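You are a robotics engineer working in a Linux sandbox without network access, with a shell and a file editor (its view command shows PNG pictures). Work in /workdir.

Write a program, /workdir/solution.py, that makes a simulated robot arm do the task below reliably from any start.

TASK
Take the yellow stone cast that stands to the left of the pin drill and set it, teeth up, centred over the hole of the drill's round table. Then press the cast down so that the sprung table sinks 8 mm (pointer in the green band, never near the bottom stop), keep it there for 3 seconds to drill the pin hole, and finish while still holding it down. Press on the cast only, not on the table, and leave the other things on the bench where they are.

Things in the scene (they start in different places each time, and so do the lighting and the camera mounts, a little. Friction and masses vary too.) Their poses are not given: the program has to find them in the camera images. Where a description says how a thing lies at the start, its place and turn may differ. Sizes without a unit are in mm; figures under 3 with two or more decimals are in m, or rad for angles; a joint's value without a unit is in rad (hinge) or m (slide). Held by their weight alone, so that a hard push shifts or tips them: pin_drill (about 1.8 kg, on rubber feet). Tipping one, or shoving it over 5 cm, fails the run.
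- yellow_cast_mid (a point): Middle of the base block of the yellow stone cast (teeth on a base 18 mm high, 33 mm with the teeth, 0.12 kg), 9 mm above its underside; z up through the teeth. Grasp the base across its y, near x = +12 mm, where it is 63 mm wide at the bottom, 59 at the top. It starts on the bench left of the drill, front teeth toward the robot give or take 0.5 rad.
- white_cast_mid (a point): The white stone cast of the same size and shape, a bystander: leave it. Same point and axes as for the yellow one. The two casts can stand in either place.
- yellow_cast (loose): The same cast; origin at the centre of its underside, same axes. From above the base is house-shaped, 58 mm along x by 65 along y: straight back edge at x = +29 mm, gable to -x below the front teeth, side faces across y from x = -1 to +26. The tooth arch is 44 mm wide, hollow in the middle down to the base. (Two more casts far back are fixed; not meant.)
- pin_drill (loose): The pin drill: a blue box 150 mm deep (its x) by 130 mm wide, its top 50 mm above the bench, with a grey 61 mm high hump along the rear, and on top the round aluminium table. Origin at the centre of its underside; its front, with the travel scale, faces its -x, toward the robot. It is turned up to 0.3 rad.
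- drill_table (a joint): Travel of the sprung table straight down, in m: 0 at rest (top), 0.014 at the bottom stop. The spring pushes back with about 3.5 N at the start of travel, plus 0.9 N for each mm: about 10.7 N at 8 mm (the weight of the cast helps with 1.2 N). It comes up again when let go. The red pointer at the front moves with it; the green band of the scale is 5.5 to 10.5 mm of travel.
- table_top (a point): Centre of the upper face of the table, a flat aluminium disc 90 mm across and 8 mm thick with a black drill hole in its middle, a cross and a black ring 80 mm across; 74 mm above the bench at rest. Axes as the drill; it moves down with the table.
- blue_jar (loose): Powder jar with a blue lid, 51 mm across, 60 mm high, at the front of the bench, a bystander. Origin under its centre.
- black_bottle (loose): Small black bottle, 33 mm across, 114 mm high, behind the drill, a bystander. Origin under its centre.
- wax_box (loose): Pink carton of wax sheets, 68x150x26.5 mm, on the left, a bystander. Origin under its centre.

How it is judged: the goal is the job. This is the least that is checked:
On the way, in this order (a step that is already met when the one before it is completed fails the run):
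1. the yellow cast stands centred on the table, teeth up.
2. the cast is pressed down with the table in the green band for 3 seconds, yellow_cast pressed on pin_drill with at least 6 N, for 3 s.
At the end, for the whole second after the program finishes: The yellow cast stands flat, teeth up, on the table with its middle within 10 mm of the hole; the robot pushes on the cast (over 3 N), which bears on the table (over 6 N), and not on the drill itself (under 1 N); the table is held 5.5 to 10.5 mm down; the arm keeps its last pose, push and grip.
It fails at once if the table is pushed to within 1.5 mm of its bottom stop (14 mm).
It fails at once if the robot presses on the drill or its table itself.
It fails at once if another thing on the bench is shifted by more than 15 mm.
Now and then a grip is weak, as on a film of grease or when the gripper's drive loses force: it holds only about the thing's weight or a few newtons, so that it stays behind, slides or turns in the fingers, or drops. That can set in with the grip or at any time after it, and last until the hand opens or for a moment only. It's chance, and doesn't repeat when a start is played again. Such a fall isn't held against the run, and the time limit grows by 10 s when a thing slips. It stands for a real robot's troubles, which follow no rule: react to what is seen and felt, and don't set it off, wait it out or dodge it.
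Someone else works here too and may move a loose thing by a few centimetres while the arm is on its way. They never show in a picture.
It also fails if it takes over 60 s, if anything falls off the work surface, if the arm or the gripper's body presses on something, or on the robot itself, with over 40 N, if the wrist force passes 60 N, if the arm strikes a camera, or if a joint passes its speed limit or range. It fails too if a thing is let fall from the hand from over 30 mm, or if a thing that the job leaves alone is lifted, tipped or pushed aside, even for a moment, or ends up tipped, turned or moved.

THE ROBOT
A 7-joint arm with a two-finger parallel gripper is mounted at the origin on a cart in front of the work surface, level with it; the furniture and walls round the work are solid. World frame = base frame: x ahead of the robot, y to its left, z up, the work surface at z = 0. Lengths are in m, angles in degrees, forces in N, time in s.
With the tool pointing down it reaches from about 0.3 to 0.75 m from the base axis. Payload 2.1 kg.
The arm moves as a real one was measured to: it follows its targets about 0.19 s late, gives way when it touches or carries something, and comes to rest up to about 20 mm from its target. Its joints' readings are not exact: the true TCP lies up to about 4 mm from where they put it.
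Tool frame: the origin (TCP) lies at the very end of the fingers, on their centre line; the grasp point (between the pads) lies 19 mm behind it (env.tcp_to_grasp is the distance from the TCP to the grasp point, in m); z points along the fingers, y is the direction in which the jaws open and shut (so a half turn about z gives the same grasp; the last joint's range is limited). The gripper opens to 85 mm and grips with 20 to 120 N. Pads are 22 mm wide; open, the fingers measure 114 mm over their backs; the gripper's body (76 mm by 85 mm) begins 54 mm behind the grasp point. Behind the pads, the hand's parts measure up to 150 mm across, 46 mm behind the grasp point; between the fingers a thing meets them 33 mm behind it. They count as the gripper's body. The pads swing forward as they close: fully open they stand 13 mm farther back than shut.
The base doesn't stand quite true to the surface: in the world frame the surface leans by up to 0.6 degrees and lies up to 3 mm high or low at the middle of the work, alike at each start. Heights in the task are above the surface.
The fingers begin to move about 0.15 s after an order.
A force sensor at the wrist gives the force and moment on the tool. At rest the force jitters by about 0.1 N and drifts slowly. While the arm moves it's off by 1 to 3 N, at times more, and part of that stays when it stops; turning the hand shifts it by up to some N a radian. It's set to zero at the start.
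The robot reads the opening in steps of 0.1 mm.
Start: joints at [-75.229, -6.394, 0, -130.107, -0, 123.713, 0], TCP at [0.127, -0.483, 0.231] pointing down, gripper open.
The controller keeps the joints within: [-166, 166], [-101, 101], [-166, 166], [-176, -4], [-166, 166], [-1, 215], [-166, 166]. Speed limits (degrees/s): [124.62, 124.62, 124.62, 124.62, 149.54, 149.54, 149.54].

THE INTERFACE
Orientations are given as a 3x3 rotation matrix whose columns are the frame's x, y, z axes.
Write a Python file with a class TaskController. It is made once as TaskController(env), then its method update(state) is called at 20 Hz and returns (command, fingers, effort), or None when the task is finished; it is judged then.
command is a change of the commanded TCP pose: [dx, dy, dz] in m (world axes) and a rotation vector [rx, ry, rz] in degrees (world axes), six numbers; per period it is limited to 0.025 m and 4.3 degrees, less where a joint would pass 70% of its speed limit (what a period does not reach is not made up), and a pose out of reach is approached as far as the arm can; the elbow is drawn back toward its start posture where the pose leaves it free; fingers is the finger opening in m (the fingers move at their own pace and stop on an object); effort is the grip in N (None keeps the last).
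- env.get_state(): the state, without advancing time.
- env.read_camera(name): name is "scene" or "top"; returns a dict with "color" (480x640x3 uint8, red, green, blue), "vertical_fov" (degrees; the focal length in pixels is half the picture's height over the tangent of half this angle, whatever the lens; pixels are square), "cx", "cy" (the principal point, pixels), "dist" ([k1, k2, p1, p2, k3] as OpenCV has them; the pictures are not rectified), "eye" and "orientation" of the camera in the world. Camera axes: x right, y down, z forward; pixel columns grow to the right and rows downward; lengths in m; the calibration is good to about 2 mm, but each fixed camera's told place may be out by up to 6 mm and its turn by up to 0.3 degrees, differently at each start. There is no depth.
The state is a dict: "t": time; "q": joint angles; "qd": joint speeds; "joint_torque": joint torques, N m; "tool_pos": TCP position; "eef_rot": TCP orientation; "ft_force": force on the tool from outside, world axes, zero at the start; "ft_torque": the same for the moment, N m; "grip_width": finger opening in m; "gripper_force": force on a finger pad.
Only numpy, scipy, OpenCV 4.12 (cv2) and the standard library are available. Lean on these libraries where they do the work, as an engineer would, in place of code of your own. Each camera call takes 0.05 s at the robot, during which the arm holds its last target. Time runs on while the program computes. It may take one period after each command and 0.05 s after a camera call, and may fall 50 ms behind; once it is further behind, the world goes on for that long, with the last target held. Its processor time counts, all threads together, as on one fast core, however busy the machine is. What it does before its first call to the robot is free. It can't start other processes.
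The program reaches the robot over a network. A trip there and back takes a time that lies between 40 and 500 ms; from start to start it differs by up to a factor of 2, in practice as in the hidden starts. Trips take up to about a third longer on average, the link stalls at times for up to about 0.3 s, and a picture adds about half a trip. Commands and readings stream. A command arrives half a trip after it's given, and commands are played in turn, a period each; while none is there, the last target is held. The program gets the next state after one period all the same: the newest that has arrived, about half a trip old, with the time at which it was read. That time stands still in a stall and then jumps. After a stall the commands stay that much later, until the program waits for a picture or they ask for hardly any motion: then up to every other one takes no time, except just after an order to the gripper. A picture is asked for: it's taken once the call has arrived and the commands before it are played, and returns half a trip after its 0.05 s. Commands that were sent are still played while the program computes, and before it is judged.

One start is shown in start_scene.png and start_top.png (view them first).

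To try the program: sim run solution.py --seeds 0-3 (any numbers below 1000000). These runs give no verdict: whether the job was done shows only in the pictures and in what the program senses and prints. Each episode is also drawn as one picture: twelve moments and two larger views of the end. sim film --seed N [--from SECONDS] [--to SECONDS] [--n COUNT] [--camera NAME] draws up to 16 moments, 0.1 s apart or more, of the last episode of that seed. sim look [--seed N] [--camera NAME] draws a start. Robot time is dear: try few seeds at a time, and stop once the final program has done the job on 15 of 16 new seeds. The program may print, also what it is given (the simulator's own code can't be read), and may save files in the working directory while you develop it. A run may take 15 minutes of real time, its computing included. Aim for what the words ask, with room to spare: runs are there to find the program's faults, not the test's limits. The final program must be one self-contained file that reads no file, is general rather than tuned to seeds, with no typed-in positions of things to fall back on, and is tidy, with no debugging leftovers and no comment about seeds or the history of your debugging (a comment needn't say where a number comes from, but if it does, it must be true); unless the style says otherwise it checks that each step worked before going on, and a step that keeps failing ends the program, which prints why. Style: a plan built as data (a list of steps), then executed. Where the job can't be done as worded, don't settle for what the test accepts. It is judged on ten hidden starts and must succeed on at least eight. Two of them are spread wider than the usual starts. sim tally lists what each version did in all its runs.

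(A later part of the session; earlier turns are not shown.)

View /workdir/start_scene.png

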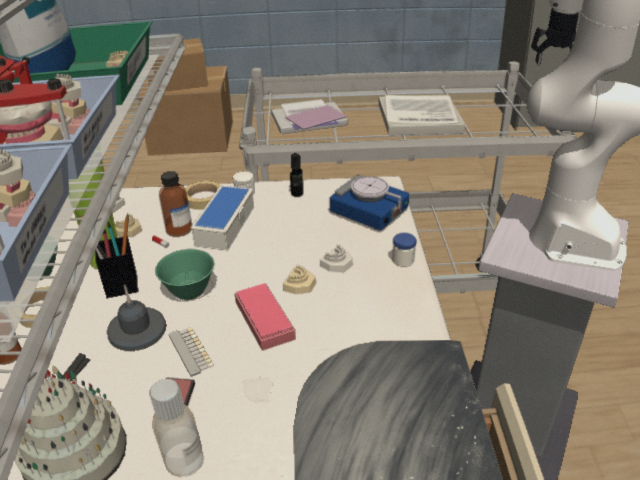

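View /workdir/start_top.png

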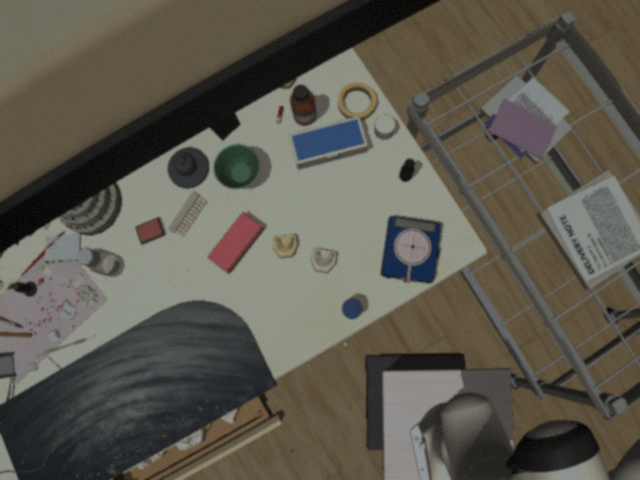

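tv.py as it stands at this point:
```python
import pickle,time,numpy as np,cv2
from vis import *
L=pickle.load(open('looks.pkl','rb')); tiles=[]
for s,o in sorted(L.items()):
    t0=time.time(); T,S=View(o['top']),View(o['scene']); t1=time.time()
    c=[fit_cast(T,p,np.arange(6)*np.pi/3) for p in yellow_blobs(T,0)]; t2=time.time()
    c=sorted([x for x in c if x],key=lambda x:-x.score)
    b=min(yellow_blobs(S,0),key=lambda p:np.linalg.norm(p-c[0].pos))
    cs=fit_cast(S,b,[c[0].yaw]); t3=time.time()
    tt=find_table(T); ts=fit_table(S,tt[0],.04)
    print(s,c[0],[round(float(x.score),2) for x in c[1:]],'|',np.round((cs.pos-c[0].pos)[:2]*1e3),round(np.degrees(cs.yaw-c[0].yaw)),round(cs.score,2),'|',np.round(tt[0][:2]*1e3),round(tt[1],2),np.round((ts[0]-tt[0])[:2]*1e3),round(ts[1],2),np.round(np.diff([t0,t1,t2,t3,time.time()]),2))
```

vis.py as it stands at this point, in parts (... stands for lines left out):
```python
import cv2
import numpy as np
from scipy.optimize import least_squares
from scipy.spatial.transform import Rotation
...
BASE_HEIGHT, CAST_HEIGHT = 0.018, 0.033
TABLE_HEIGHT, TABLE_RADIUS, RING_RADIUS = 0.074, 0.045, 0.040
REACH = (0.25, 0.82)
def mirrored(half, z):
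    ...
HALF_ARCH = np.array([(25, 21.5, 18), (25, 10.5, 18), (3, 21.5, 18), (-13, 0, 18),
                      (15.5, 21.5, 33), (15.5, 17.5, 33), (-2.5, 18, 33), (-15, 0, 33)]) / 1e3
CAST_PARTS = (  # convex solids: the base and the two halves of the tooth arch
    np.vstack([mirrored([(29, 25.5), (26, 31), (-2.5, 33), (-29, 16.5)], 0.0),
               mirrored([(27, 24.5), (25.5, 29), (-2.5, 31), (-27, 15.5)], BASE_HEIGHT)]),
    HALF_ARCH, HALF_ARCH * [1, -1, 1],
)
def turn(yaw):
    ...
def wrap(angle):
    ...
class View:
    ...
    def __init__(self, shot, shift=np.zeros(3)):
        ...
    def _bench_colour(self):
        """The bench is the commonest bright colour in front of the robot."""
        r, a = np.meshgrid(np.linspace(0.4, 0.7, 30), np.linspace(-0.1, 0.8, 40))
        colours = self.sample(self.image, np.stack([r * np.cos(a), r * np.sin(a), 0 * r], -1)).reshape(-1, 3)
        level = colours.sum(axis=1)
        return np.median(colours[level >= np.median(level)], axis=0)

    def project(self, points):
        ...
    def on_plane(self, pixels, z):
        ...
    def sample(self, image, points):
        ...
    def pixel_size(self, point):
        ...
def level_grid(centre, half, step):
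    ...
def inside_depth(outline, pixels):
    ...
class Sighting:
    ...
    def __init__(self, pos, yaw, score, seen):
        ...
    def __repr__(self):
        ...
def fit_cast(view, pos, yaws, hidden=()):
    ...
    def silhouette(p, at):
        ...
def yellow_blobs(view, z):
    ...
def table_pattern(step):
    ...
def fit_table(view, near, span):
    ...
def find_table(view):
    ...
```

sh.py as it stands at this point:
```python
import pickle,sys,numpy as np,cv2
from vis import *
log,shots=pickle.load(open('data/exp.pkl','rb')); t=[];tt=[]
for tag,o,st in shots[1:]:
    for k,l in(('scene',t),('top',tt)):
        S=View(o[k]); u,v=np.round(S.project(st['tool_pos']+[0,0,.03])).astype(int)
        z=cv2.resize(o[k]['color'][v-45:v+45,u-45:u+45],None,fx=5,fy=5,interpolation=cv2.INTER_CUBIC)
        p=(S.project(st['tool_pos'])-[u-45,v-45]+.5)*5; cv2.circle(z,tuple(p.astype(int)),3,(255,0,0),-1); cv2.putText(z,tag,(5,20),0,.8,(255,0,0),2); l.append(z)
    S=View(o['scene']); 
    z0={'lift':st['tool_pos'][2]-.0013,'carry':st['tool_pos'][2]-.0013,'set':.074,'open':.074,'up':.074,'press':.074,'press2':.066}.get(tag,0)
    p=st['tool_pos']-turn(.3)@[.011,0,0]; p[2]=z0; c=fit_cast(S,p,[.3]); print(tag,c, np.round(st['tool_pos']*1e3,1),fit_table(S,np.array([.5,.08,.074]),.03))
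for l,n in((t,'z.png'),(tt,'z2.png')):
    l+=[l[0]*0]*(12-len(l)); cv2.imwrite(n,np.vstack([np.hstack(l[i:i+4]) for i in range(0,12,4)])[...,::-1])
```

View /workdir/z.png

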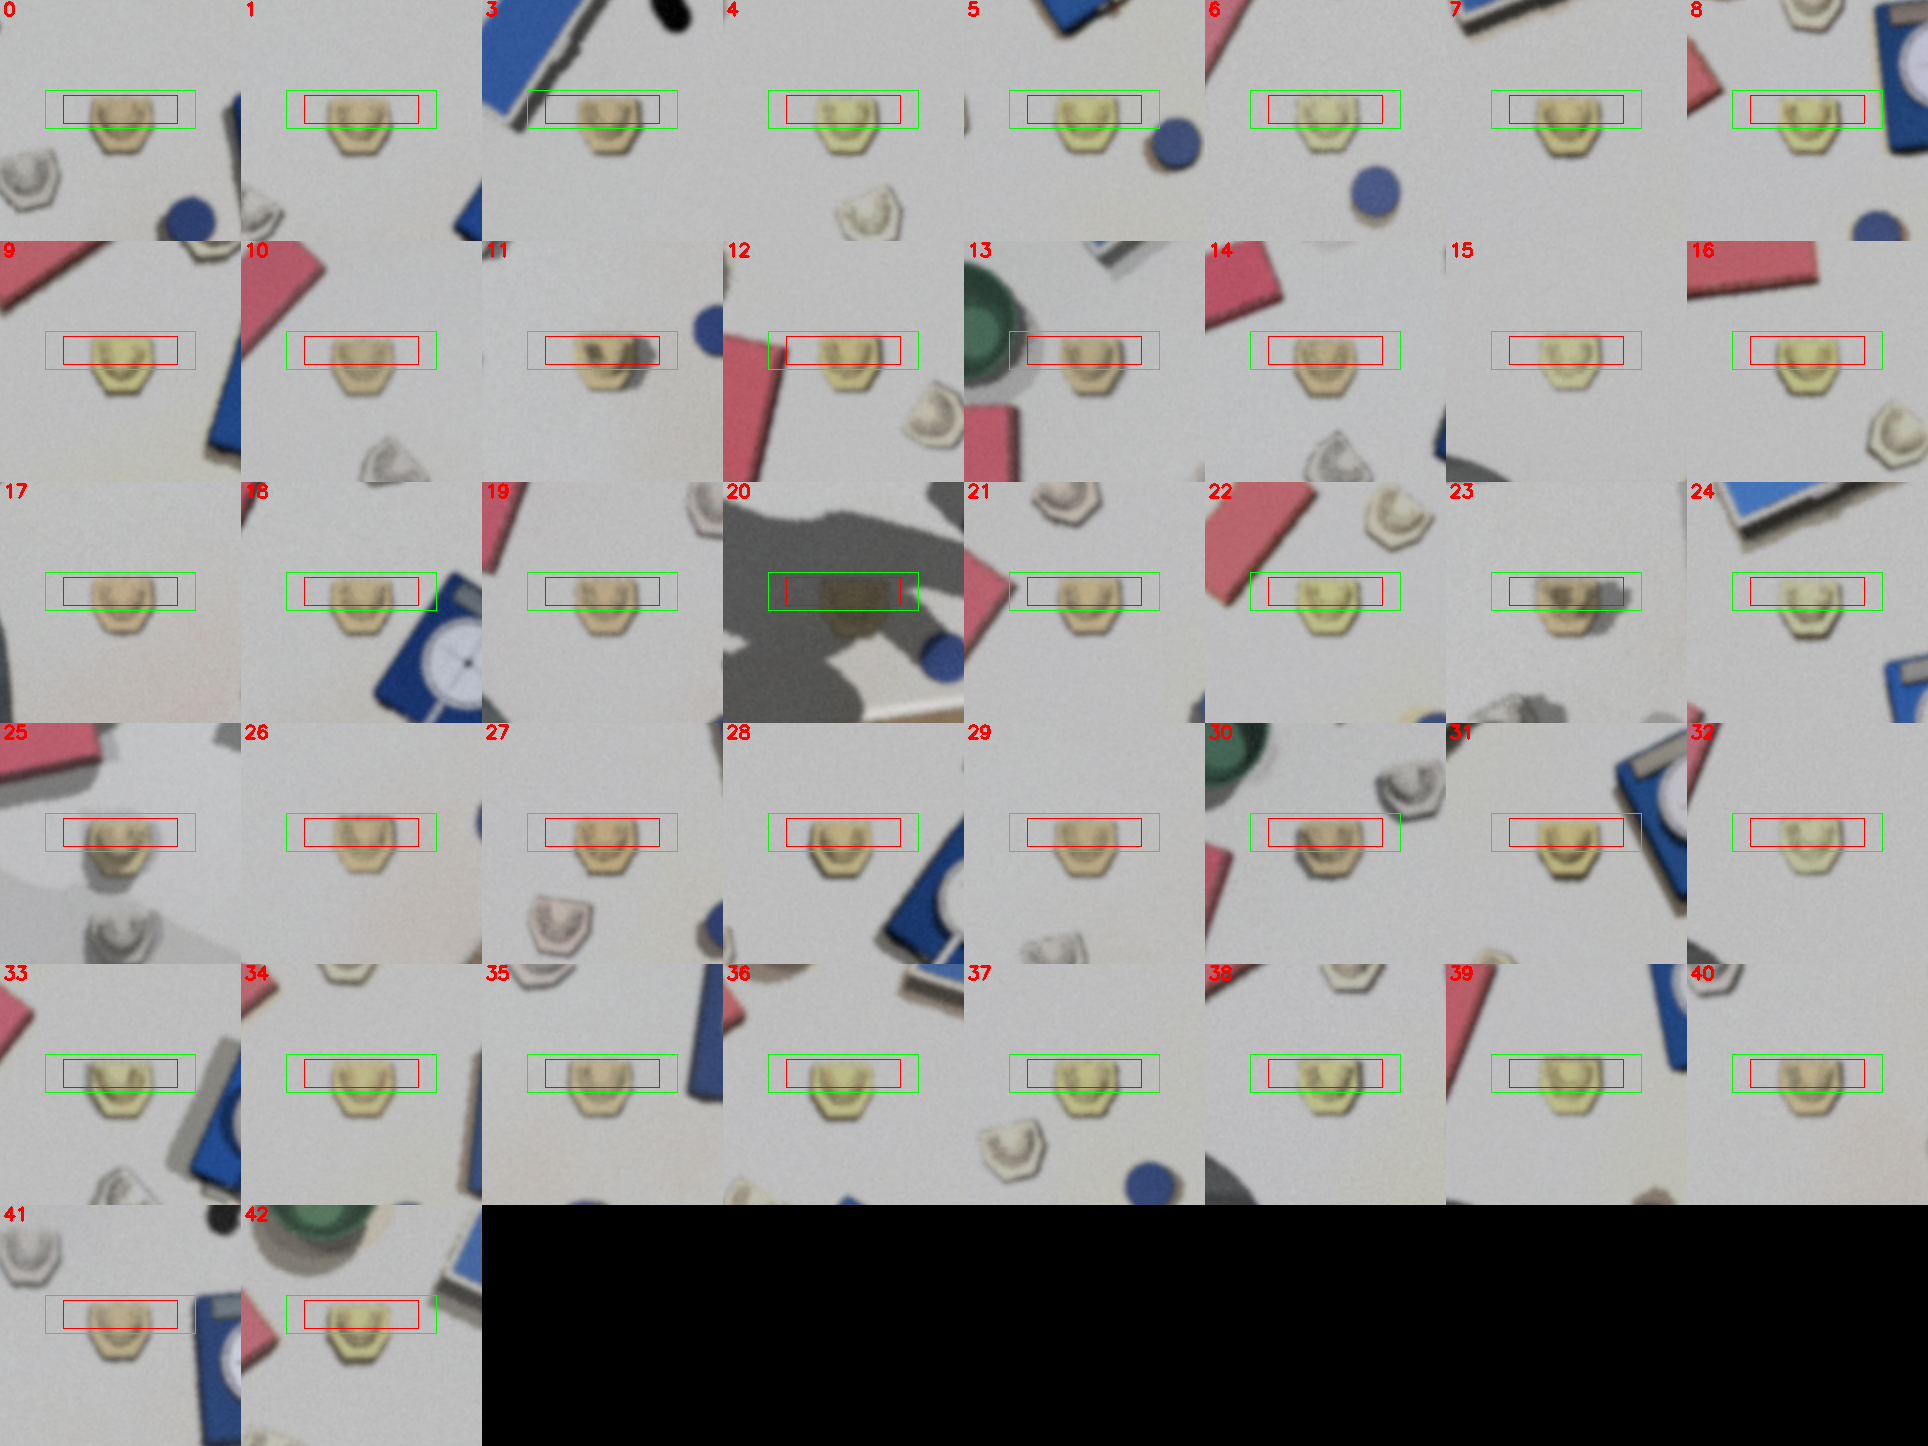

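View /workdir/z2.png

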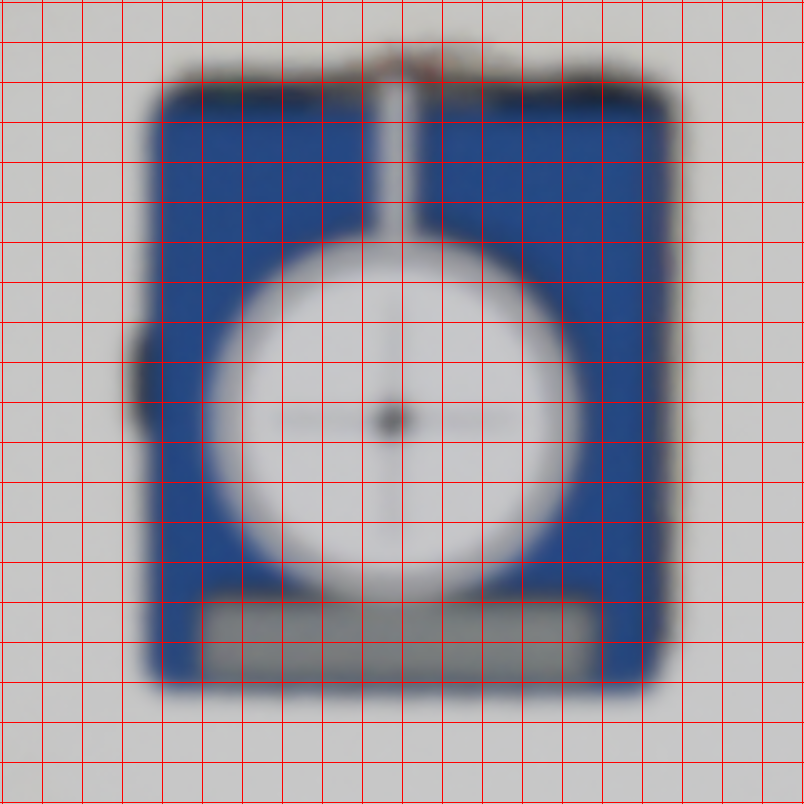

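```bash
cd /workdir; cat > solution.py <<'E'
"""Set the yellow cast on the pin drill's table and press it down to drill the pin hole.

The top camera lays out the scene while the arm is out of its way; the scene camera follows the
cast and the drill while the arm works. The cast is set down, let go and checked, and only then
pressed, with the fingertips on the tooth arch, so that the press does not depend on the grip.
Lengths are in m, angles in rad, forces in N. The plan is the list PLAN near the end.
"""
import copy
from collections import Counter, deque, namedtuple

import cv2
import numpy as np
from scipy.optimize import least_squares
from scipy.spatial.transform import Rotation

cv2.setNumThreads(1)

PERIOD = 0.05
UP = np.array([0.0, 0.0, 1.0])

# ------------------------------------------------------------------ the things

BASE_HEIGHT, CAST_HEIGHT = 0.018, 0.033
TABLE_HEIGHT, TABLE_RADIUS, RING_RADIUS = 0.074, 0.045, 0.040
DRILL_HALF = np.array([0.075, 0.065])
PRELOAD, SPRING = 3.5 - 1.2, 900.0    # push at which the loaded table starts to sink; N/m beyond
TRAVEL, DRILL_TIME = 0.008, 3.0


def mirrored(half, z):
    """Points of an outline that is symmetric in y, from one half of it in mm."""
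    return np.array([(x / 1e3, side * y / 1e3, z) for x, y in half for side in (1, -1)])


def box(xs, ys, zs):
    return np.array([(x, y, z) for x in xs for y in ys for z in zs])


def cylinder(radius, zs):
    return np.array([(radius * np.cos(a), radius * np.sin(a), z) for a in np.arange(12) * np.pi / 6 for z in zs])


# Shapes are lists of convex solids, each given by its corners.
HALF_ARCH = np.array([(25, 21.5, 18), (25, 10.5, 18), (3, 21.5, 18), (-13, 0, 18),
                      (15.5, 21.5, 33), (15.5, 17.5, 33), (-2.5, 18, 33), (-15, 0, 33)]) / 1e3
CAST = [np.vstack([mirrored([(29, 25.5), (26, 31), (-2.5, 33), (-29, 16.5)], 0.0),
                   mirrored([(27, 24.5), (25.5, 29), (-2.5, 31), (-27, 15.5)], BASE_HEIGHT)]),
        HALF_ARCH, HALF_ARCH * [1, -1, 1]]
DRILL_BODY = [np.vstack([mirrored([(75, 60), (70, 65), (-70, 65), (-75, 60)], z) for z in (0.005, 0.048)])]
DRILL_FITTINGS = [cylinder(0.052, (0.048, TABLE_HEIGHT + 0.004)),             # table
                  box((0.046, 0.074), (-0.054, 0.054), (0.048, 0.064)),       # hump
                  box((-0.09, -0.04), (-0.012, 0.012), (0.048, 0.078)),       # pointer arm
                  box((-0.09, -0.07), (-0.055, 0.03), (0.0, 0.055))]          # scale and knob

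# ------------------------------------------------------------------ how the job is done

Grasp = namedtuple("Grasp", "x yaw width")    # place along the cast, turn of the hand, opening when held
GRASPS = (Grasp(0.011, 0.0, 0.061),           # across the side faces
          Grasp(0.0, np.pi / 2, 0.057))       # front to back, if the drill is in the way of the first
OPEN, GRIP_FORCE = 0.085, 60.0
GRASP_HEIGHT = 0.001        # TCP above the cast's underside; the half-open fingers end 6 mm higher
LOOK_HEIGHT = 0.07          # TCP above the cast's underside at which the hand leaves it in view
CLEAR_HEIGHT = 0.13         # above everything that stands in the working area
PRESS_OPENING, PRESS_X = 0.025, 0.002    # puts one fingertip on each side of the tooth arch
CENTRED, CENTRED_LIMIT = 0.004, 0.007    # offset aimed for; offset accepted once corrected or short of time
LAST_CORRECTION = 33.0      # time after which a further correction would crowd out the press
REACH = (0.25, 0.82)


class StepFailed(Exception):
    """A step's check failed; `resume` overrides the step that the plan would go back to."""

    def __init__(self, reason, resume=None):
        super().__init__(reason)
        self.resume = resume


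def turn(yaw):
    return Rotation.from_euler("z", yaw).as_matrix()


def wrap(angle):
    return (angle + np.pi) % (2 * np.pi) - np.pi


def placed(shape, pos, yaw):
    rot = turn(yaw)
    return [pos + solid @ rot.T for solid in shape]


def level(vector):
    return vector * [1, 1, 0]


def at_height(point, z):
    return level(point) + z * UP


def gap(a, b):
    """Horizontal distance."""
    return np.linalg.norm(level(a - b))


def limited(vector, size):
    return vector * min(1.0, size / max(np.linalg.norm(vector), 1e-12))


def smooth(u):
    return u * u * (3 - 2 * u)


# ------------------------------------------------------------------ vision

Fit = namedtuple("Fit", "pos yaw score")      # score: share of the coloured pixels that the shape explains
NOT_FOUND = Fit(np.zeros(3), 0.0, 0.0)


class View:
    """A picture with its camera model, white-balanced so that the bench is (1, 1, 1)."""

    def __init__(self, shot, bench=None):
        self.eye, self.rot = np.asarray(shot["eye"]), np.asarray(shot["orientation"])
        self.focal = len(shot["color"]) / 2 / np.tan(np.radians(shot["vertical_fov"]) / 2)
        self.matrix = np.array([[self.focal, 0, shot["cx"]], [0, self.focal, shot["cy"]], [0, 0, 1]])
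        self.dist = np.asarray(shot["dist"], float)
        self.image = shot["color"].astype(np.float32)
        self.bench = self._bench_colour() if bench is None else bench
        self.image /= self.bench
        red, green, blue = cv2.split(cv2.GaussianBlur(self.image, (0, 0), 0.6) + 0.03)
        tint = np.log((red + green) / (2 * blue))     # a ratio, so that shadows hardly change it
        self.blue = -tint
        self.warm = tint
        self.yellow = np.where((np.abs(np.log(red / green) - 0.05) < 0.2) & (green > 0.18), tint, 0)

    def _bench_colour(self):
        """The bench is the commonest bright colour in front of the robot."""
        r, a = np.meshgrid(np.linspace(0.4, 0.7, 30), np.linspace(-0.1, 0.8, 40))
        colours = self.sample(self.image, np.stack([r * np.cos(a), r * np.sin(a), 0 * r], -1)).reshape(-1, 3)
        brightness = colours.sum(axis=1)
        return np.median(colours[brightness >= np.median(brightness)], axis=0)

    def shifted(self, shift):
        """The same view with everything it sees moved by `shift`."""
        other = copy.copy(self)
        other.eye = self.eye + shift
        return other

    def project(self, points):
        local = (points - self.eye) @ self.rot
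        x, y = local[..., 0] / local[..., 2], local[..., 1] / local[..., 2]
        k1, k2, p1, p2, k3 = self.dist
        r2 = x * x + y * y
        gain = 1 + r2 * (k1 + r2 * (k2 + r2 * k3))
        bent = np.stack([x * gain + 2 * p1 * x * y + p2 * (r2 + 2 * x * x),
                         y * gain + 2 * p2 * x * y + p1 * (r2 + 2 * y * y)], -1)
        return bent * self.focal + self.matrix[:2, 2]

    def on_plane(self, pixels, z):
        flat = cv2.undistortPoints(np.asarray(pixels, float).reshape(-1, 1, 2), self.matrix, self.dist)
        rays = np.c_[flat[:, 0], np.ones(len(flat))] @ self.rot.T
        return self.eye + rays * ((z - self.eye[2]) / rays[:, 2:])

    def sample(self, image, points):
        pixels = self.project(points).astype(np.float32)
        return cv2.remap(image, pixels, None, cv2.INTER_LINEAR, borderMode=cv2.BORDER_REPLICATE)

    def pixel_size(self, point):
        return np.linalg.norm(point - self.eye) / self.focal

    def mask(self, solids):
        """The pixels that the solids cover."""
        canvas = np.zeros(self.blue.shape, np.uint8)
        for solid in solids:
            cv2.fillConvexPoly(canvas, cv2.convexHull(np.round(self.project(solid)).astype(np.int32)), 1)
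        return canvas > 0

    def depth_inside(self, solid, pixels):
        """How far each pixel lies inside the solid's outline (negative outside)."""
        corners = self.project(solid)
        hull = corners[cv2.convexHull(corners.astype(np.float32), returnPoints=False)[:, 0]]
        edges = np.roll(hull, -1, axis=0) - hull
        normals = np.c_[-edges[:, 1], edges[:, 0]] / np.linalg.norm(edges, axis=1, keepdims=True)
        return (normals @ pixels.T - (hull * normals).sum(axis=1, keepdims=True)).min(axis=0)


def level_grid(centre, half, step):
    """A horizontal square of points; rows run along x and columns along y."""
    ticks = np.arange(-round(half / step), round(half / step) + 1) * step
    x, y = np.meshgrid(ticks, ticks, indexing="ij")
    return np.stack([x, y, 0 * x], -1) + centre


def fit_silhouette(view, colour, least, shape, pos, yaws, in_front, ignored=None, margin=0.012):
    """Fit a shape that stands upright at the height of `pos` to the pixels whose `colour` passes `least`.

    Where the solids `in_front` may cover it, a lack of the colour does not count against it.
    """
    corners = np.vstack(shape)
    region = view.mask([pos + cylinder(np.hypot(*corners.T[:2]).max() + margin,
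                                       (-margin / 2, corners[:, 2].max() + margin / 2))])
    if ignored is not None:
        region &= ~ignored
    rows, cols = np.nonzero(region)
    values = colour[rows, cols]
    if (values > least).sum() < 60:
        return NOT_FOUND
    observed = np.clip((values / np.median(values[values > least]) - 0.15) / 0.7, 0, 1)
    usable = ~view.mask(in_front)[rows, cols] | (observed > 0.8)
    pixels, observed = np.c_[cols, rows][usable].astype(float), observed[usable]

    def pose(p):    # scaled so that each unknown moves the outline by about 1 mm
        return pos + [p[0] / 1e3, p[1] / 1e3, 0], p[2] / 30

    def misfit(p):
        depth = np.max([view.depth_inside(solid, pixels) for solid in placed(shape, *pose(p))], axis=0)
        return 0.5 + 0.5 * np.tanh((depth - 0.6) / 0.7) - observed

    best = min((least_squares(misfit, [0, 0, 30 * yaw], x_scale=5.0, xtol=1e-3, ftol=1e-3, max_nfev=25)
                for yaw in yaws), key=lambda result: result.cost)
    place, yaw = pose(best.x)
    return Fit(place, wrap(yaw), 1 - 2 * best.cost / (observed ** 2).sum())


def fit_cast(view, pos, yaws, in_front=(), ignored=None):
    return fit_silhouette(view, view.yellow, 0.15, CAST, pos, yaws, in_front, ignored)


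def fit_drill(view, pos, yaw, in_front=()):
    """Fit the blue body, again from where it ends up if that is far from where it began."""
    for _ in range(4):
        covers = placed(DRILL_FITTINGS, pos, yaw) + list(in_front)
        fit = fit_silhouette(view, view.blue, 0.4, DRILL_BODY, pos, [yaw], covers, margin=0.006)
        if fit is NOT_FOUND or (gap(fit.pos, pos) < 0.004 and abs(fit.yaw - yaw) < 0.05):
            break
        pos, yaw = fit.pos, fit.yaw
    return fit


def yellow_patches(view, z, ignored=None):
    """(Yellowness, place) of the cast-sized yellow patches in reach, taken to stand at z; yellowest first."""
    mask = view.yellow > 0.17
    if ignored is not None:
        mask &= ~ignored
    mask = cv2.morphologyEx(mask.astype(np.uint8), cv2.MORPH_OPEN, np.ones((3, 3)))
    count, labels, stats, centres = cv2.connectedComponentsWithStats(mask)
    places = view.on_plane(centres[1:], z + 0.015) - 0.015 * UP if count > 1 else []
    patches = []
    for label, place in enumerate(places, 1):
        area = stats[label, cv2.CC_STAT_AREA] * view.pixel_size(place) ** 2
        if place[0] > 0.15 and REACH[0] < np.hypot(*place[:2]) < REACH[1] and 1e-3 < area < 5.5e-3:
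            surround = view.sample(view.warm, place + cylinder(0.06, [0.015])[None])
            if (surround < 0.17).mean() > 0.55:
                patches.append((np.median(view.yellow[labels == label]), place))
    return sorted(patches, key=lambda patch: -patch[0])


def find_drill(view):
    """The drill is the blue box with a pale disc in its middle."""
    step = 0.005
    grid = level_grid(np.array([REACH[1] / 2, 0, 0.06]), 0.6 * REACH[1], step)
    r = np.linalg.norm(level_grid(np.zeros(3), 0.07, step), axis=2)
    ring, disc = (r > 0.048) & (r < 0.062), r < 0.04
    blue = view.sample((view.blue > 0.4).astype(np.float32), grid)
    score = cv2.filter2D(blue, -1, ring / ring.sum() - 2 * disc / disc.sum())
    near = level(grid[np.unravel_index(score.argmax(), score.shape)])
    return max((fit_drill(view, near, yaw) for yaw in (-0.3, 0.3)), key=lambda fit: fit.score)


def find_hole(view, near):
    """The table's centre, from its black hole and ring; None if they don't show."""
    step, span = 0.001, 0.02
    r = np.linalg.norm(level_grid(np.zeros(3), TABLE_RADIUS, step), axis=2).astype(np.float32)
    face = 1 - 0.6 * np.exp(-(r / 0.004) ** 2) - 0.25 * np.exp(-((r - RING_RADIUS) / 0.0025) ** 2)
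    grid = level_grid(at_height(near, TABLE_HEIGHT), TABLE_RADIUS + span, step)
    seen = view.sample(view.image, grid).min(axis=2)
    match = np.nan_to_num(cv2.matchTemplate(seen, face, cv2.TM_CCOEFF_NORMED,
                                            mask=(r < TABLE_RADIUS - 0.002).astype(np.float32)))
    i, j = np.unravel_index(match.argmax(), match.shape)
    return grid[i + len(face) // 2, j + len(face) // 2] if match[i, j] > 0.65 else None


class World:
    """Where the cast and the drill are, kept in one frame although the cameras disagree by some mm."""

    def __init__(self, env):
        self.env = env
        self.bench = {}                   # bench colour in each camera
        self.cast = self.drill = None     # latest Fit of each
        self.yellowness = 0.0
        self.top_shift = None             # correction of the top camera
        self.scene_shift = {}             # corrections of the scene camera, for "bench", "table" and "drill"
        self.hole_in_drill = np.zeros(3)
        self.backdrop = None              # yellowish pixels of the scene camera that are not the cast

    def view(self, name):
        view = View(self.env.read_camera(name), self.bench.get(name))
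        self.bench[name] = view.bench
        return view

    @property
    def hole(self):
        return at_height(self.drill.pos + turn(self.drill.yaw) @ self.hole_in_drill, TABLE_HEIGHT)

    def survey(self, top, scene):
        """Find both things afresh, with the arm out of both cameras' way."""
        drill = find_drill(top)
        if drill.score < 0.8:
            raise StepFailed("the drill was not found")
        yellowness, cast = self._find_cast(top, drill)
        side = fit_cast(scene, cast.pos, [cast.yaw], ignored=self.backdrop)
        side = fit_cast(scene, side.pos, [cast.yaw], ignored=self.backdrop) if side.score > 0 else side
        if self.top_shift is None:
            self._calibrate(top, scene, drill, cast, side)
            self.yellowness = yellowness
        elif side.score < 0.9:
            raise StepFailed("the cast does not stand teeth up")
        self.cast = cast._replace(pos=cast.pos + self.top_shift)
        self.drill = drill._replace(pos=drill.pos + self.top_shift)
        if cast.pos[2] == 0 and side.score > 0.9:
            self.scene_shift["bench"] = self.cast.pos - side.pos

    def _find_cast(self, top, drill):
        for yellowness, place in yellow_patches(top, 0.0):
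            if yellowness < 0.75 * self.yellowness:
                break
            raised = top.on_plane(top.project(place), TABLE_HEIGHT)[0]
            on_table = gap(raised, drill.pos) < TABLE_RADIUS
            fit = fit_cast(top, raised if on_table else place, np.arange(6) * np.pi / 3)
            if fit.score > 0.9:
                if not on_table and self.room_beside(drill, fit.pos[None]) < 0:
                    raise StepFailed("the cast lies on the drill's body")
                return yellowness, fit
        raise StepFailed("no yellow cast stands flat within reach")

    def _calibrate(self, top, scene, drill, cast, side):
        """Share out the cameras' disagreement; the scene camera is poor along its line of sight."""
        body = fit_drill(scene, drill.pos, drill.yaw)
        if body.score < 0.7:
            raise StepFailed("the cameras disagree about the drill")
        hole, side_hole = find_hole(top, drill.pos), find_hole(scene, body.pos)
        if hole is not None:
            self.hole_in_drill = turn(-drill.yaw) @ level(hole - drill.pos)
        at_table = body.pos - drill.pos if hole is None or side_hole is None else side_hole - hole
        at_bench = side.pos - cast.pos if side.score > 0.9 else at_table
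        sight = level(cast.pos - scene.eye) / gap(cast.pos, scene.eye)
        self.top_shift = 0.45 * at_bench - 0.25 * (at_bench @ sight) * sight
        self.scene_shift = {"bench": self.top_shift - at_bench, "table": self.top_shift - at_table,
                            "drill": self.top_shift - (body.pos - drill.pos)}
        others = (scene.warm > 0.17) & ~scene.mask([cast.pos + at_bench + cylinder(0.05, (-0.005, 0.04))])
        others = cv2.morphologyEx(others.astype(np.uint8), cv2.MORPH_OPEN, np.ones((2, 2)))
        self.backdrop = cv2.dilate(others, np.ones((5, 5))) > 0

    def see_cast(self, scene, pos, yaw, hand):
        """The cast as the scene camera sees it near a pose."""
        view = scene.shifted(self.scene_shift["table" if pos[2] > TABLE_HEIGHT / 2 else "bench"])
        return fit_cast(view, pos, [yaw], hand, self.backdrop if pos[2] > 0 else None)

    def follow_cast(self, scene, hand):
        """Update the standing cast, which may have been moved; False if it is not seen well."""
        fit = self.see_cast(scene, self.cast.pos, self.cast.yaw, hand)
        if fit.score < 0.9 or gap(fit.pos, self.cast.pos) > 0.008:
            z = self.cast.pos[2]
            view = scene.shifted(self.scene_shift["table" if z > 0 else "bench"])
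            starts = [place for _, place in yellow_patches(view, z, self.backdrop)[:1]
                      if gap(place, self.cast.pos) < 0.12]
            fits = [self.see_cast(scene, start, self.cast.yaw + twist, hand)
                    for start in starts or [self.cast.pos] for twist in (-0.7, 0.0, 0.7)]
            fit = max(fits + [fit], key=lambda candidate: candidate.score)
        if fit.score < 0.8:
            return False
        self.cast = fit
        return True

    def follow_drill(self, scene, in_front):
        """Update the drill if it has been moved; False if it is not seen well."""
        fit = fit_drill(scene.shifted(self.scene_shift["drill"]), self.drill.pos, self.drill.yaw, in_front)
        if fit.score < 0.7:
            return False
        if gap(fit.pos, self.drill.pos) > 0.005:
            print(f"the drill has been moved by {1e3 * gap(fit.pos, self.drill.pos):.0f} mm")
            self.drill = fit
        return True

    @staticmethod
    def room_beside(drill, points):
        """Least horizontal distance from the points to the drill's body (negative over it)."""
        local = (points - drill.pos) @ turn(drill.yaw)
        return (np.abs(local[:, :2]) - DRILL_HALF).max(axis=1).min()


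# ------------------------------------------------------------------ the arm

def pointing_down(yaw):
    return Rotation.from_matrix(turn(yaw) @ np.diag([1.0, -1.0, -1.0]))


class Arm:
    """Motions as generators that yield one command a period.

    The arm answers late and its joints stick, so it is steered on where it will be: the measured
    pose plus the commands that cannot show in it yet.
    """

    GAIN = 4.5    # 1/s

    def __init__(self):
        self.state = None
        self.fingers = OPEN
        self.lag = 0.3
        self.sent = deque(maxlen=60)
        self.forces = deque(maxlen=6)

    def sense(self, state):
        self.state = state
        self.forces.append(np.r_[state["ft_force"], state["ft_torque"]])

    @property
    def time(self):
        return self.state["t"]

    @property
    def pos(self):
        return np.array(self.state["tool_pos"])

    @property
    def yaw(self):
        return np.arctan2(self.state["eef_rot"][1][0], self.state["eef_rot"][0][0])

    @property
    def width(self):
        return self.state["grip_width"]

    def wrench(self, samples):
        return np.mean(list(self.forces)[-samples:], axis=0)

    def solids(self):
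        """The hand, generously, for masking it in pictures."""
        fingers = [box((-0.019, 0.019), side * (self.width / 2 + np.array([-0.007, 0.022])), (-0.003, 0.05))
                   for side in (1, -1)]
        upper = [box((-0.028, 0.028), (-0.075, 0.075), (0.048, 0.11)), cylinder(0.055, (0.07, 0.3))]
        return placed(fingers + upper, self.pos, self.yaw)

    def nearest_yaw(self, yaw, pos):
        """Of the two hand turns that give the same grasp, the one that keeps the last joint central."""
        bearing = np.arctan2(pos[1], pos[0])
        return bearing + wrap(2 * (yaw - bearing)) / 2

    def pending(self):
        return sum((command for t, command in self.sent if t > self.time - self.lag), np.zeros(6))

    def error(self, pos, yaw):
        """What will be left to go to a pose once the commands on their way are played."""
        twist = (pointing_down(yaw) * Rotation.from_matrix(self.state["eef_rot"]).inv()).as_rotvec()
        return np.r_[pos - self.pos, twist] - self.pending()

    def send(self, command):
        self.sent.append((self.time, command))
        return np.r_[command[:3], np.degrees(command[3:])]

    def steer(self, pos, yaw, speed):
        """One period toward a pose; `speed` limits the vertical and the horizontal part separately."""
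        rate = self.GAIN * self.error(pos, yaw)
        rise = np.clip(rate[2], -speed, speed)
        return self.send(PERIOD * np.r_[limited(rate[:2], max(speed, 0.03)), rise, limited(rate[3:], 0.4)])

    def wait(self, seconds):
        for _ in range(round(seconds / PERIOD)):
            yield np.zeros(6)

    def glide(self, goal, yaw, speed, late_descent=False):
        """Sweep round the base to a pose, correcting only across the way."""
        ahead = self.pending()
        start, start_yaw = self.pos + ahead[:3], self.yaw + ahead[5]
        start_yaw = self.bearing(start) + wrap(start_yaw - self.bearing(start))
        seconds = max(np.linalg.norm(goal - start) / speed, abs(yaw - start_yaw) / 0.8, 0.5)
        u = smooth(np.linspace(0, 1, int(seconds / PERIOD) + 2))
        radius = np.interp(u, [0, 1], [np.hypot(*start[:2]), np.hypot(*goal[:2])])
        bearing = np.interp(u, [0, 1], [self.bearing(start), self.bearing(goal)])
        height = np.interp(u ** 3 if late_descent else u, [0, 1], [start[2], goal[2]])
        path = np.c_[radius * np.cos(bearing), radius * np.sin(bearing), height]
        yaws = np.interp(u, [0, 1], [start_yaw, yaw])
        for k in range(len(u) - 1):
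            step = path[k + 1] - path[k]
            along = step / max(np.linalg.norm(step), 1e-9)
            error = self.error(path[k], yaws[k])
            across = error[:3] - (error[:3] @ along) * along
            trim = self.GAIN * PERIOD * np.r_[limited(across, 0.005), error[3:5] / 2, 0]
            yield self.send(np.r_[step, 0, 0, yaws[k + 1] - yaws[k]] + trim)

    def reach(self, goal, yaw, speed, tolerance, patience=1.5):
        """Steer until the measured pose is at the goal, or for `patience` longer than the way takes."""
        deadline = self.time + np.linalg.norm(goal - self.pos) / speed + patience
        while self.time < deadline and (np.linalg.norm(goal - self.pos) > tolerance
                                        or abs(wrap(yaw - self.yaw)) > 0.05):
            yield self.steer(goal, yaw, speed)
        if np.linalg.norm(goal - self.pos) > tolerance + 0.008:
            raise StepFailed(f"the arm stopped {1e3 * np.linalg.norm(goal - self.pos):.0f} mm from its goal")

    def rise(self, z, speed=0.12):
        if self.pos[2] < z - 0.005:
            yield from self.glide(at_height(self.pos, z + 0.005), self.nearest_turn(self.yaw), speed)

    def nearest_turn(self, yaw):
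        return self.bearing(self.pos) + wrap(yaw - self.bearing(self.pos))

    def stop(self):
        """Take back the part of the downward commands that is still on its way."""
        yield self.send(np.r_[0, 0, max(-self.pending()[2], 0), 0, 0, 0])

    def move_fingers(self, opening):
        """Order an opening and wait until the fingers have come to rest."""
        self.fingers = opening
        yield from self.wait(self.lag + 0.1)
        recent = deque(maxlen=4)
        for _ in range(40):
            if not recent or self.time > recent[-1][0]:
                recent.append((self.time, self.width))
            if abs(self.width - opening) < 0.002 or (len(recent) == 4 and np.ptp(recent, axis=0)[1] < 0.0004):
                return
            yield np.zeros(6)

    @staticmethod
    def bearing(pos):
        return np.arctan2(pos[1], pos[0])


# ------------------------------------------------------------------ the steps

class Job:
    """The steps of the plan. Each is a generator of commands that raises StepFailed if its check fails."""

    def __init__(self, env, arm):
        self.env, self.arm, self.world = env, arm, World(env)
        self.home = arm.pos
        self.grasp, self.yaw = GRASPS[0], arm.yaw
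        self.aim_bias = np.zeros(3)       # where the arm must aim, less where the cameras see things
        self.held = None                  # from the TCP to the cast in the hand
        self.held_width = None
        self.corrections = 0
        self.tare = np.zeros(6)
        self.contact = None               # TCP where the table began to sink

    def look(self, name="scene"):
        view = self.world.view(name)
        self.arm.sense(self.env.get_state())
        return view

    def push(self, samples=2):
        return (self.arm.wrench(samples) - self.tare)[2]

    def over_cast(self, x, height):
        cast = self.world.cast
        return cast.pos + turn(cast.yaw) @ [x, 0, height] + self.aim_bias

    def while_holding(self, motion):
        """Run a motion, but only for as long as the cast is between the fingers."""
        for command in motion:
            if self.arm.width < self.held_width - 0.012:
                raise StepFailed("the cast slipped out of the fingers", resume="withdraw")
            yield command

    def withdraw(self):
        """Clear the cameras' view."""
        arm = self.arm
        yield from arm.rise(CLEAR_HEIGHT + 0.02, speed=0.2)
        arm.fingers = OPEN
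        aside = turn(0.6) @ self.home
        yield from arm.glide(aside, arm.bearing(aside), 0.4)
        yield from arm.wait(arm.lag)

    def survey(self):
        yield from self.arm.wait(PERIOD)
        top = self.look("top")
        before = self.arm.time
        scene = self.look()
        trip = (self.arm.time - before - 0.05) / 1.5
        if self.world.cast is None:
            self.arm.lag = 0.24 + np.clip(trip, 0.04, 0.5)
        self.world.survey(top, scene)
        print(f"cast at {np.round(1e3 * self.world.cast.pos)} mm, turned {np.degrees(self.world.cast.yaw):.0f} deg;"
              f" hole at {np.round(1e3 * self.world.hole)} mm")

    def choose_grasp(self):
        cast = self.world.cast
        fingers = box((-0.014, 0.014), (-0.057, 0.057), [0.0])
        for grasp in GRASPS:
            outline, = placed([fingers], self.over_cast(grasp.x, 0), cast.yaw + grasp.yaw)
            if cast.pos[2] > 0 or self.world.room_beside(self.world.drill, outline) > 0.004:
                self.grasp, self.yaw = grasp, self.arm.nearest_yaw(cast.yaw + grasp.yaw, cast.pos)
                return
        raise StepFailed("the cast stands too close to the drill to be grasped")

    def approach(self):
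        """Hover over the cast, and make sure that it is still there."""
        arm, world = self.arm, self.world
        arm.fingers = OPEN
        for _ in range(3):
            self.choose_grasp()
            hover = self.over_cast(self.grasp.x, LOOK_HEIGHT)
            if gap(hover, arm.pos) > 0.02 or abs(wrap(self.yaw - arm.yaw)) > 0.3:
                yield from arm.rise(CLEAR_HEIGHT)
                yield from arm.glide(at_height(hover, max(hover[2], CLEAR_HEIGHT)), self.yaw, 0.33, late_descent=True)
            yield from arm.reach(hover, self.yaw, 0.12, 0.01)
            expected, scene = world.cast, self.look()
            if not world.follow_cast(scene, arm.solids()):
                raise StepFailed("the cast is not where it was")
            if gap(world.cast.pos, expected.pos) < 0.008 and abs(wrap(world.cast.yaw - expected.yaw)) < 0.15:
                return
            print(f"the cast has been moved by {1e3 * gap(world.cast.pos, expected.pos):.0f} mm")
        raise StepFailed("the cast keeps moving")

    def straddle(self):
        """Lower the open fingers on both sides of the base, feeling for anything under them."""
        arm = self.arm
        yield from arm.reach(self.over_cast(self.grasp.x, 0.04), self.yaw, 0.08, 0.006)
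        self.tare = arm.wrench(6)
        goal = self.over_cast(self.grasp.x, GRASP_HEIGHT)
        for command in arm.reach(goal, self.yaw, 0.04, 0.0015):
            if self.push() > 4.0:
                jaw_axis = turn(self.yaw)[:, 1]
                side = np.sign((arm.wrench(2) - self.tare)[3:] @ turn(self.yaw)[:, 0])
                on_cast = arm.pos[2] - self.world.cast.pos[2] < BASE_HEIGHT - 0.009
                self.aim_bias += (1 if on_cast else -1) * side * 0.005 * jaw_axis
                yield from arm.stop()
                yield from arm.rise(goal[2] + LOOK_HEIGHT)
                raise StepFailed("a finger came down on something")
            yield command

    def grip(self):
        """Close on the base, and see where the cast has ended up in the hand."""
        arm, world = self.arm, self.world
        yield from arm.move_fingers(0.0)
        if abs(arm.width - self.grasp.width) > 0.005 or arm.state["gripper_force"] < GRIP_FORCE / 4:
            reason = f"poor grip: {1e3 * arm.width:.0f} mm, {arm.state['gripper_force']:.0f} N"
            yield from arm.move_fingers(OPEN)
            yield from arm.rise(world.cast.pos[2] + LOOK_HEIGHT)
            raise StepFailed(reason)
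        self.held_width = arm.width
        fit = world.see_cast(self.look(), world.cast.pos, world.cast.yaw, arm.solids())
        if fit.score > 0.8 and gap(fit.pos, world.cast.pos) < 0.02:
            world.cast = fit
            jaw_axis = turn(arm.yaw)[:, 1]
            self.aim_bias += ((arm.pos - self.over_cast(self.grasp.x, 0)) @ jaw_axis) * jaw_axis
        self.held = world.cast.pos - arm.pos

    def carry(self):
        """Bring the cast over the hole, wherever the drill is by then."""
        arm, world = self.arm, self.world
        if world.cast.pos[2] == 0:
            yield from self.while_holding(arm.rise(CLEAR_HEIGHT, speed=0.14))
            goal = at_height(world.hole - self.held, CLEAR_HEIGHT)
            yield from self.while_holding(arm.glide(goal, self.yaw, 0.2))
        else:
            yield from self.while_holding(arm.rise(TABLE_HEIGHT + 0.012))
        for _ in range(3):
            hole = world.hole
            height = 0.025 if world.cast.pos[2] == 0 else 0.012
            yield from self.while_holding(arm.reach(hole - self.held + height * UP, self.yaw, 0.08, 0.007))
            cast = [arm.pos + self.held + cylinder(0.045, (-0.006, 0.04))]
            if not world.follow_drill(self.look(), arm.solids() + cast):
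                raise StepFailed("the drill is not seen under the hand")
            if gap(hole, world.hole) < 0.01:
                return
        raise StepFailed("the drill keeps moving")

    def set_down(self):
        """Lower the cast until the table takes its weight, but never so far that the fingers could touch."""
        arm = self.arm
        seat = self.world.hole - self.held
        self.tare = arm.wrench(6)
        deadline = arm.time + 6.0
        while arm.pos[2] > seat[2] - 0.002:
            above = arm.pos[2] - seat[2]
            if self.push(3) > (1.6 if above < 0.005 else 3.5):
                break
            if arm.time > deadline:
                raise StepFailed("the cast does not come down to the table")
            speed = np.interp(above, [0.006, 0.02], [0.012, 0.03])
            yield from self.while_holding([arm.steer(seat - 0.004 * UP, self.yaw, speed)])
        yield from arm.stop()
        if gap(arm.pos, seat) > 0.006:
            raise StepFailed("the arm is off the table's centre")

    def release(self):
        arm, world = self.arm, self.world
        world.cast = world.cast._replace(pos=at_height(arm.pos + self.held, TABLE_HEIGHT))
        yield from arm.move_fingers(OPEN)
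        if arm.width < OPEN - 0.005:
            raise StepFailed("the fingers did not open")

    def inspect(self):
        """With the hand clear of it, see that the cast stands upright and centred."""
        arm, world = self.arm, self.world
        hover = self.over_cast(self.grasp.x, 0.058)
        yield from arm.glide(hover, self.yaw, 0.1)
        yield from arm.reach(hover, self.yaw, 0.08, 0.008)
        scene = self.look()
        cast = [world.cast.pos + cylinder(0.045, (0.0, 0.04))]
        if not (world.follow_cast(scene, arm.solids()) and world.follow_drill(scene, arm.solids() + cast)):
            raise StepFailed("the cast is not seen standing on the table")
        offset = gap(world.cast.pos, world.hole)
        print(f"the cast stands {1e3 * offset:.1f} mm from the hole")
        if offset > TABLE_RADIUS:
            raise StepFailed("the cast is not on the table")
        if offset > (CENTRED if self.corrections == 0 and arm.time < LAST_CORRECTION else CENTRED_LIMIT):
            self.corrections += 1
            raise StepFailed("the cast is off centre", resume="approach")

    def touch(self):
        """Bring the fingertips down on the tooth arch."""
        arm = self.arm
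        self.yaw = arm.nearest_yaw(self.world.cast.yaw, self.world.cast.pos)
        teeth = self.over_cast(PRESS_X, CAST_HEIGHT)
        arm.fingers = PRESS_OPENING
        if abs(wrap(self.yaw - arm.yaw)) > 0.3:
            yield from arm.glide(teeth + 0.025 * UP, self.yaw, 0.1)
        yield from arm.reach(teeth + 0.015 * UP, self.yaw, 0.04, 0.004)
        yield from arm.move_fingers(PRESS_OPENING)
        self.tare = arm.wrench(6)
        deadline = arm.time + 6.0
        while self.push(3) < PRELOAD:
            if arm.pos[2] < teeth[2] - 0.009 or arm.time > deadline:
                raise StepFailed("the fingertips did not meet the teeth")
            yield arm.steer(teeth - 0.015 * UP, self.yaw, 0.015)
        self.contact = arm.pos + max(self.push(1) - PRELOAD, 0) / SPRING * UP
        if self.contact[2] > teeth[2] + 0.007:
            raise StepFailed("the cast stands too high to be flat on the table")

    def travel(self):
        """The table's travel: the mean of what the arm's position and the spring's force say."""
        by_position = self.contact[2] - self.arm.pos[2]
        by_force = (self.push(4) - PRELOAD) / SPRING
        if abs(by_position - by_force) > 0.0035:
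            raise StepFailed(f"position ({1e3 * by_position:.1f} mm) and force ({1e3 * by_force:.1f} mm) disagree")
        return (by_position + by_force) / 2

    def press(self):
        arm = self.arm
        deadline = arm.time + 8.0
        while abs(short := TRAVEL - self.travel()) > 0.0005:
            if arm.time > deadline:
                raise StepFailed("the table does not settle at its depth")
            # The arm gives way about as much as the spring does, so its target has to go twice as far.
            yield arm.steer(at_height(self.contact, arm.pos[2] - 2 * short), self.yaw, 0.015)

    def hold(self):
        arm = self.arm
        end = arm.time + DRILL_TIME + 0.6
        while arm.time < end:
            if abs(self.travel() - TRAVEL) > 0.0015:
                raise StepFailed("the table has left its depth")
            yield np.zeros(6)
        print(f"held at {1e3 * (self.contact[2] - arm.pos[2]):.1f} mm with {self.push(6):.1f} N")


# ------------------------------------------------------------------ the plan

Step = namedtuple("Step", "name action on_failure tries")

PLAN = [
    Step("withdraw", Job.withdraw, "withdraw", 2),    # only after a failure: the arm starts out of view
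    Step("survey", Job.survey, "survey", 3),
    Step("approach", Job.approach, "withdraw", 3),
    Step("straddle", Job.straddle, "approach", 4),
    Step("grip", Job.grip, "approach", 4),
    Step("carry", Job.carry, "carry", 4),
    Step("set down", Job.set_down, "carry", 3),
    Step("release", Job.release, "release", 2),
    Step("inspect", Job.inspect, "withdraw", 4),
    Step("touch", Job.touch, "inspect", 3),
    Step("press", Job.press, "inspect", 3),
    Step("hold", Job.hold, "press", 3),
]
FIRST_STEP = "survey"


def execute(plan, job):
    """Run the steps in turn; one that fails sends the job back, or ends it when out of tries."""
    names = [step.name for step in plan]
    failures = Counter()
    index = names.index(FIRST_STEP)
    while index < len(plan):
        step = plan[index]
        try:
            yield from step.action(job)
            index += 1
        except StepFailed as failure:
            failures[step.name] += 1
            print(f"{job.arm.time:.1f} s, {step.name}: {failure}")
            if failures[step.name] >= step.tries:
                print(f"giving up: '{step.name}' failed {step.tries} times")
                return
            index = names.index(failure.resume or step.on_failure)
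    print(f"done after {job.arm.time:.1f} s")


class TaskController:
    def __init__(self, env):
        self.env, self.arm, self.commands = env, Arm(), None

    def update(self, state):
        self.arm.sense(state)
        if self.commands is None:
            self.commands = execute(PLAN, Job(self.env, self.arm))
        command = next(self.commands, None)
        return None if command is None else (command, self.arm.fingers, GRIP_FORCE)
E
cat > tv.py <<'E'
import pickle,time,numpy as np,cv2
from solution import *
np.set_printoptions(suppress=True,precision=1,linewidth=200)
L=pickle.load(open('looks.pkl','rb'))
for s,o in sorted(L.items()):
    t0=time.time(); T,S=View(o['top']),View(o['scene']); w=World(None); w.survey(T,S); t1=time.time()
    c=w.cast; w.follow_cast(S,[]); b=fit_drill(S.shifted(w.scene_shift['drill']),w.drill.pos,w.drill.yaw)
    a=np.random.rand()*6.28; sh=.045*np.array([np.cos(a),np.sin(a),0])
    b2=fit_drill(S.shifted(w.scene_shift['drill']),w.drill.pos+sh,w.drill.yaw+.15)
    c2=w.cast; w.cast=c._replace(pos=c.pos+sh,yaw=c.yaw+.4); ok=w.follow_cast(S,[])
    print(s,[round(float(p[0]),2) for p in yellow_patches(T,0)],'%.2f %.2f drill %.2f %.2f dyaw %.1f'%(c.score,c2.score,w.drill.score,b.score,np.degrees(b.yaw-w.drill.yaw)),'hole',w.hole_in_drill[:2]*1e3,'d-t',(w.scene_shift['drill']-w.scene_shift['table'])[:2]*1e3,'moved %.1f %.1f'%(gap(b2.pos,b.pos)*1e3,gap(w.cast.pos,c.pos)*1e3),ok,'%.2f'%(t1-t0))
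log,shots=pickle.load(open('data/exp.pkl','rb')); o=shots[0][1]; w=World(None); S=View(o['scene']); w.survey(View(o['top']),S); print(w.cast,w.hole); arm=Arm()
for tag,o,st in shots[1:]:
    arm.sense(st); V=View(o['scene'],S.bench)
    z0={'lift':st['tool_pos'][2]-.0013,'carry':st['tool_pos'][2]-.0013,'set':.074,'open':.074,'up':.074,'press':.074,'press2':.066}.get(tag,0)
    p=st['tool_pos']-turn(.3)@[.011,0,0]; p[2]=z0; t0=time.time(); c=w.see_cast(V,p,.3,arm.solids())
    b=fit_drill(V.shifted(w.scene_shift['drill']),w.drill.pos,w.drill.yaw,arm.solids()+[p+cylinder(.045,(-.006,.04))])
    print(tag,c.pos*1e3,(c.pos-st['tool_pos'])*1e3,'%.0f %.2f'%(np.degrees(c.yaw),c.score),(b.pos-w.drill.pos)*1e3,'%.2f %.2f'%(b.score,time.time()-t0))
E
OMP_NUM_THREADS=1 python3 tv.py
```

```text
0 [0.33, 0.32, 0.3, 0.29, 0.28, 0.26] 1.00 1.00 drill 0.98 0.95 dyaw -4.7 hole [ 1.  -0.3] d-t [2. 6.] moved 1.4 0.1 True 0.93
1 [0.33, 0.29, 0.27, 0.26, 0.26] 1.00 1.00 drill 0.98 0.93 dyaw -1.9 hole [-2.2  0.4] d-t [-1.  7.] moved 0.2 0.0 True 0.82
3 [0.33, 0.29, 0.28, 0.26] 1.00 0.99 drill 0.96 0.99 dyaw -0.9 hole [-1.9  1.1] d-t [0. 8.] moved 0.3 0.0 True 0.53
4 [0.35, 0.34, 0.32, 0.3, 0.29, 0.28] 1.00 0.99 drill 0.97 0.83 dyaw -4.8 hole [-3.2  0.2] d-t [-2. 14.] moved 0.3 0.5 True 1.03
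5 [0.32, 0.32, 0.29] 0.99 0.99 drill 0.98 0.99 dyaw -0.2 hole [-3.1  0.6] d-t [0. 8.] moved 0.2 0.0 True 0.18
6 [0.34, 0.29, 0.22] 0.99 0.99 drill 0.98 0.86 dyaw -4.8 hole [-2.1  0.8] d-t [-2. 13.] moved 0.6 0.0 True 0.45
Traceback (most recent call last):
  File "/workdir/tv.py", line 6, in <module>
    t0=time.time(); T,S=View(o['top']),View(o['scene']); w=World(None); w.survey(T,S); t1=time.time()
                                                                        ~~~~~~~~^^^^^
  File "/workdir/solution.py", line 313, in survey
    self._calibrate(top, scene, drill, cast, side)
    ~~~~~~~~~~~~~~~^^^^^^^^^^^^^^^^^^^^^^^^^^^^^^^
  File "/workdir/solution.py", line 339, in _calibrate
    raise StepFailed("the cameras disagree about the drill")
solution.StepFailed: the cameras disagree about the drill
```

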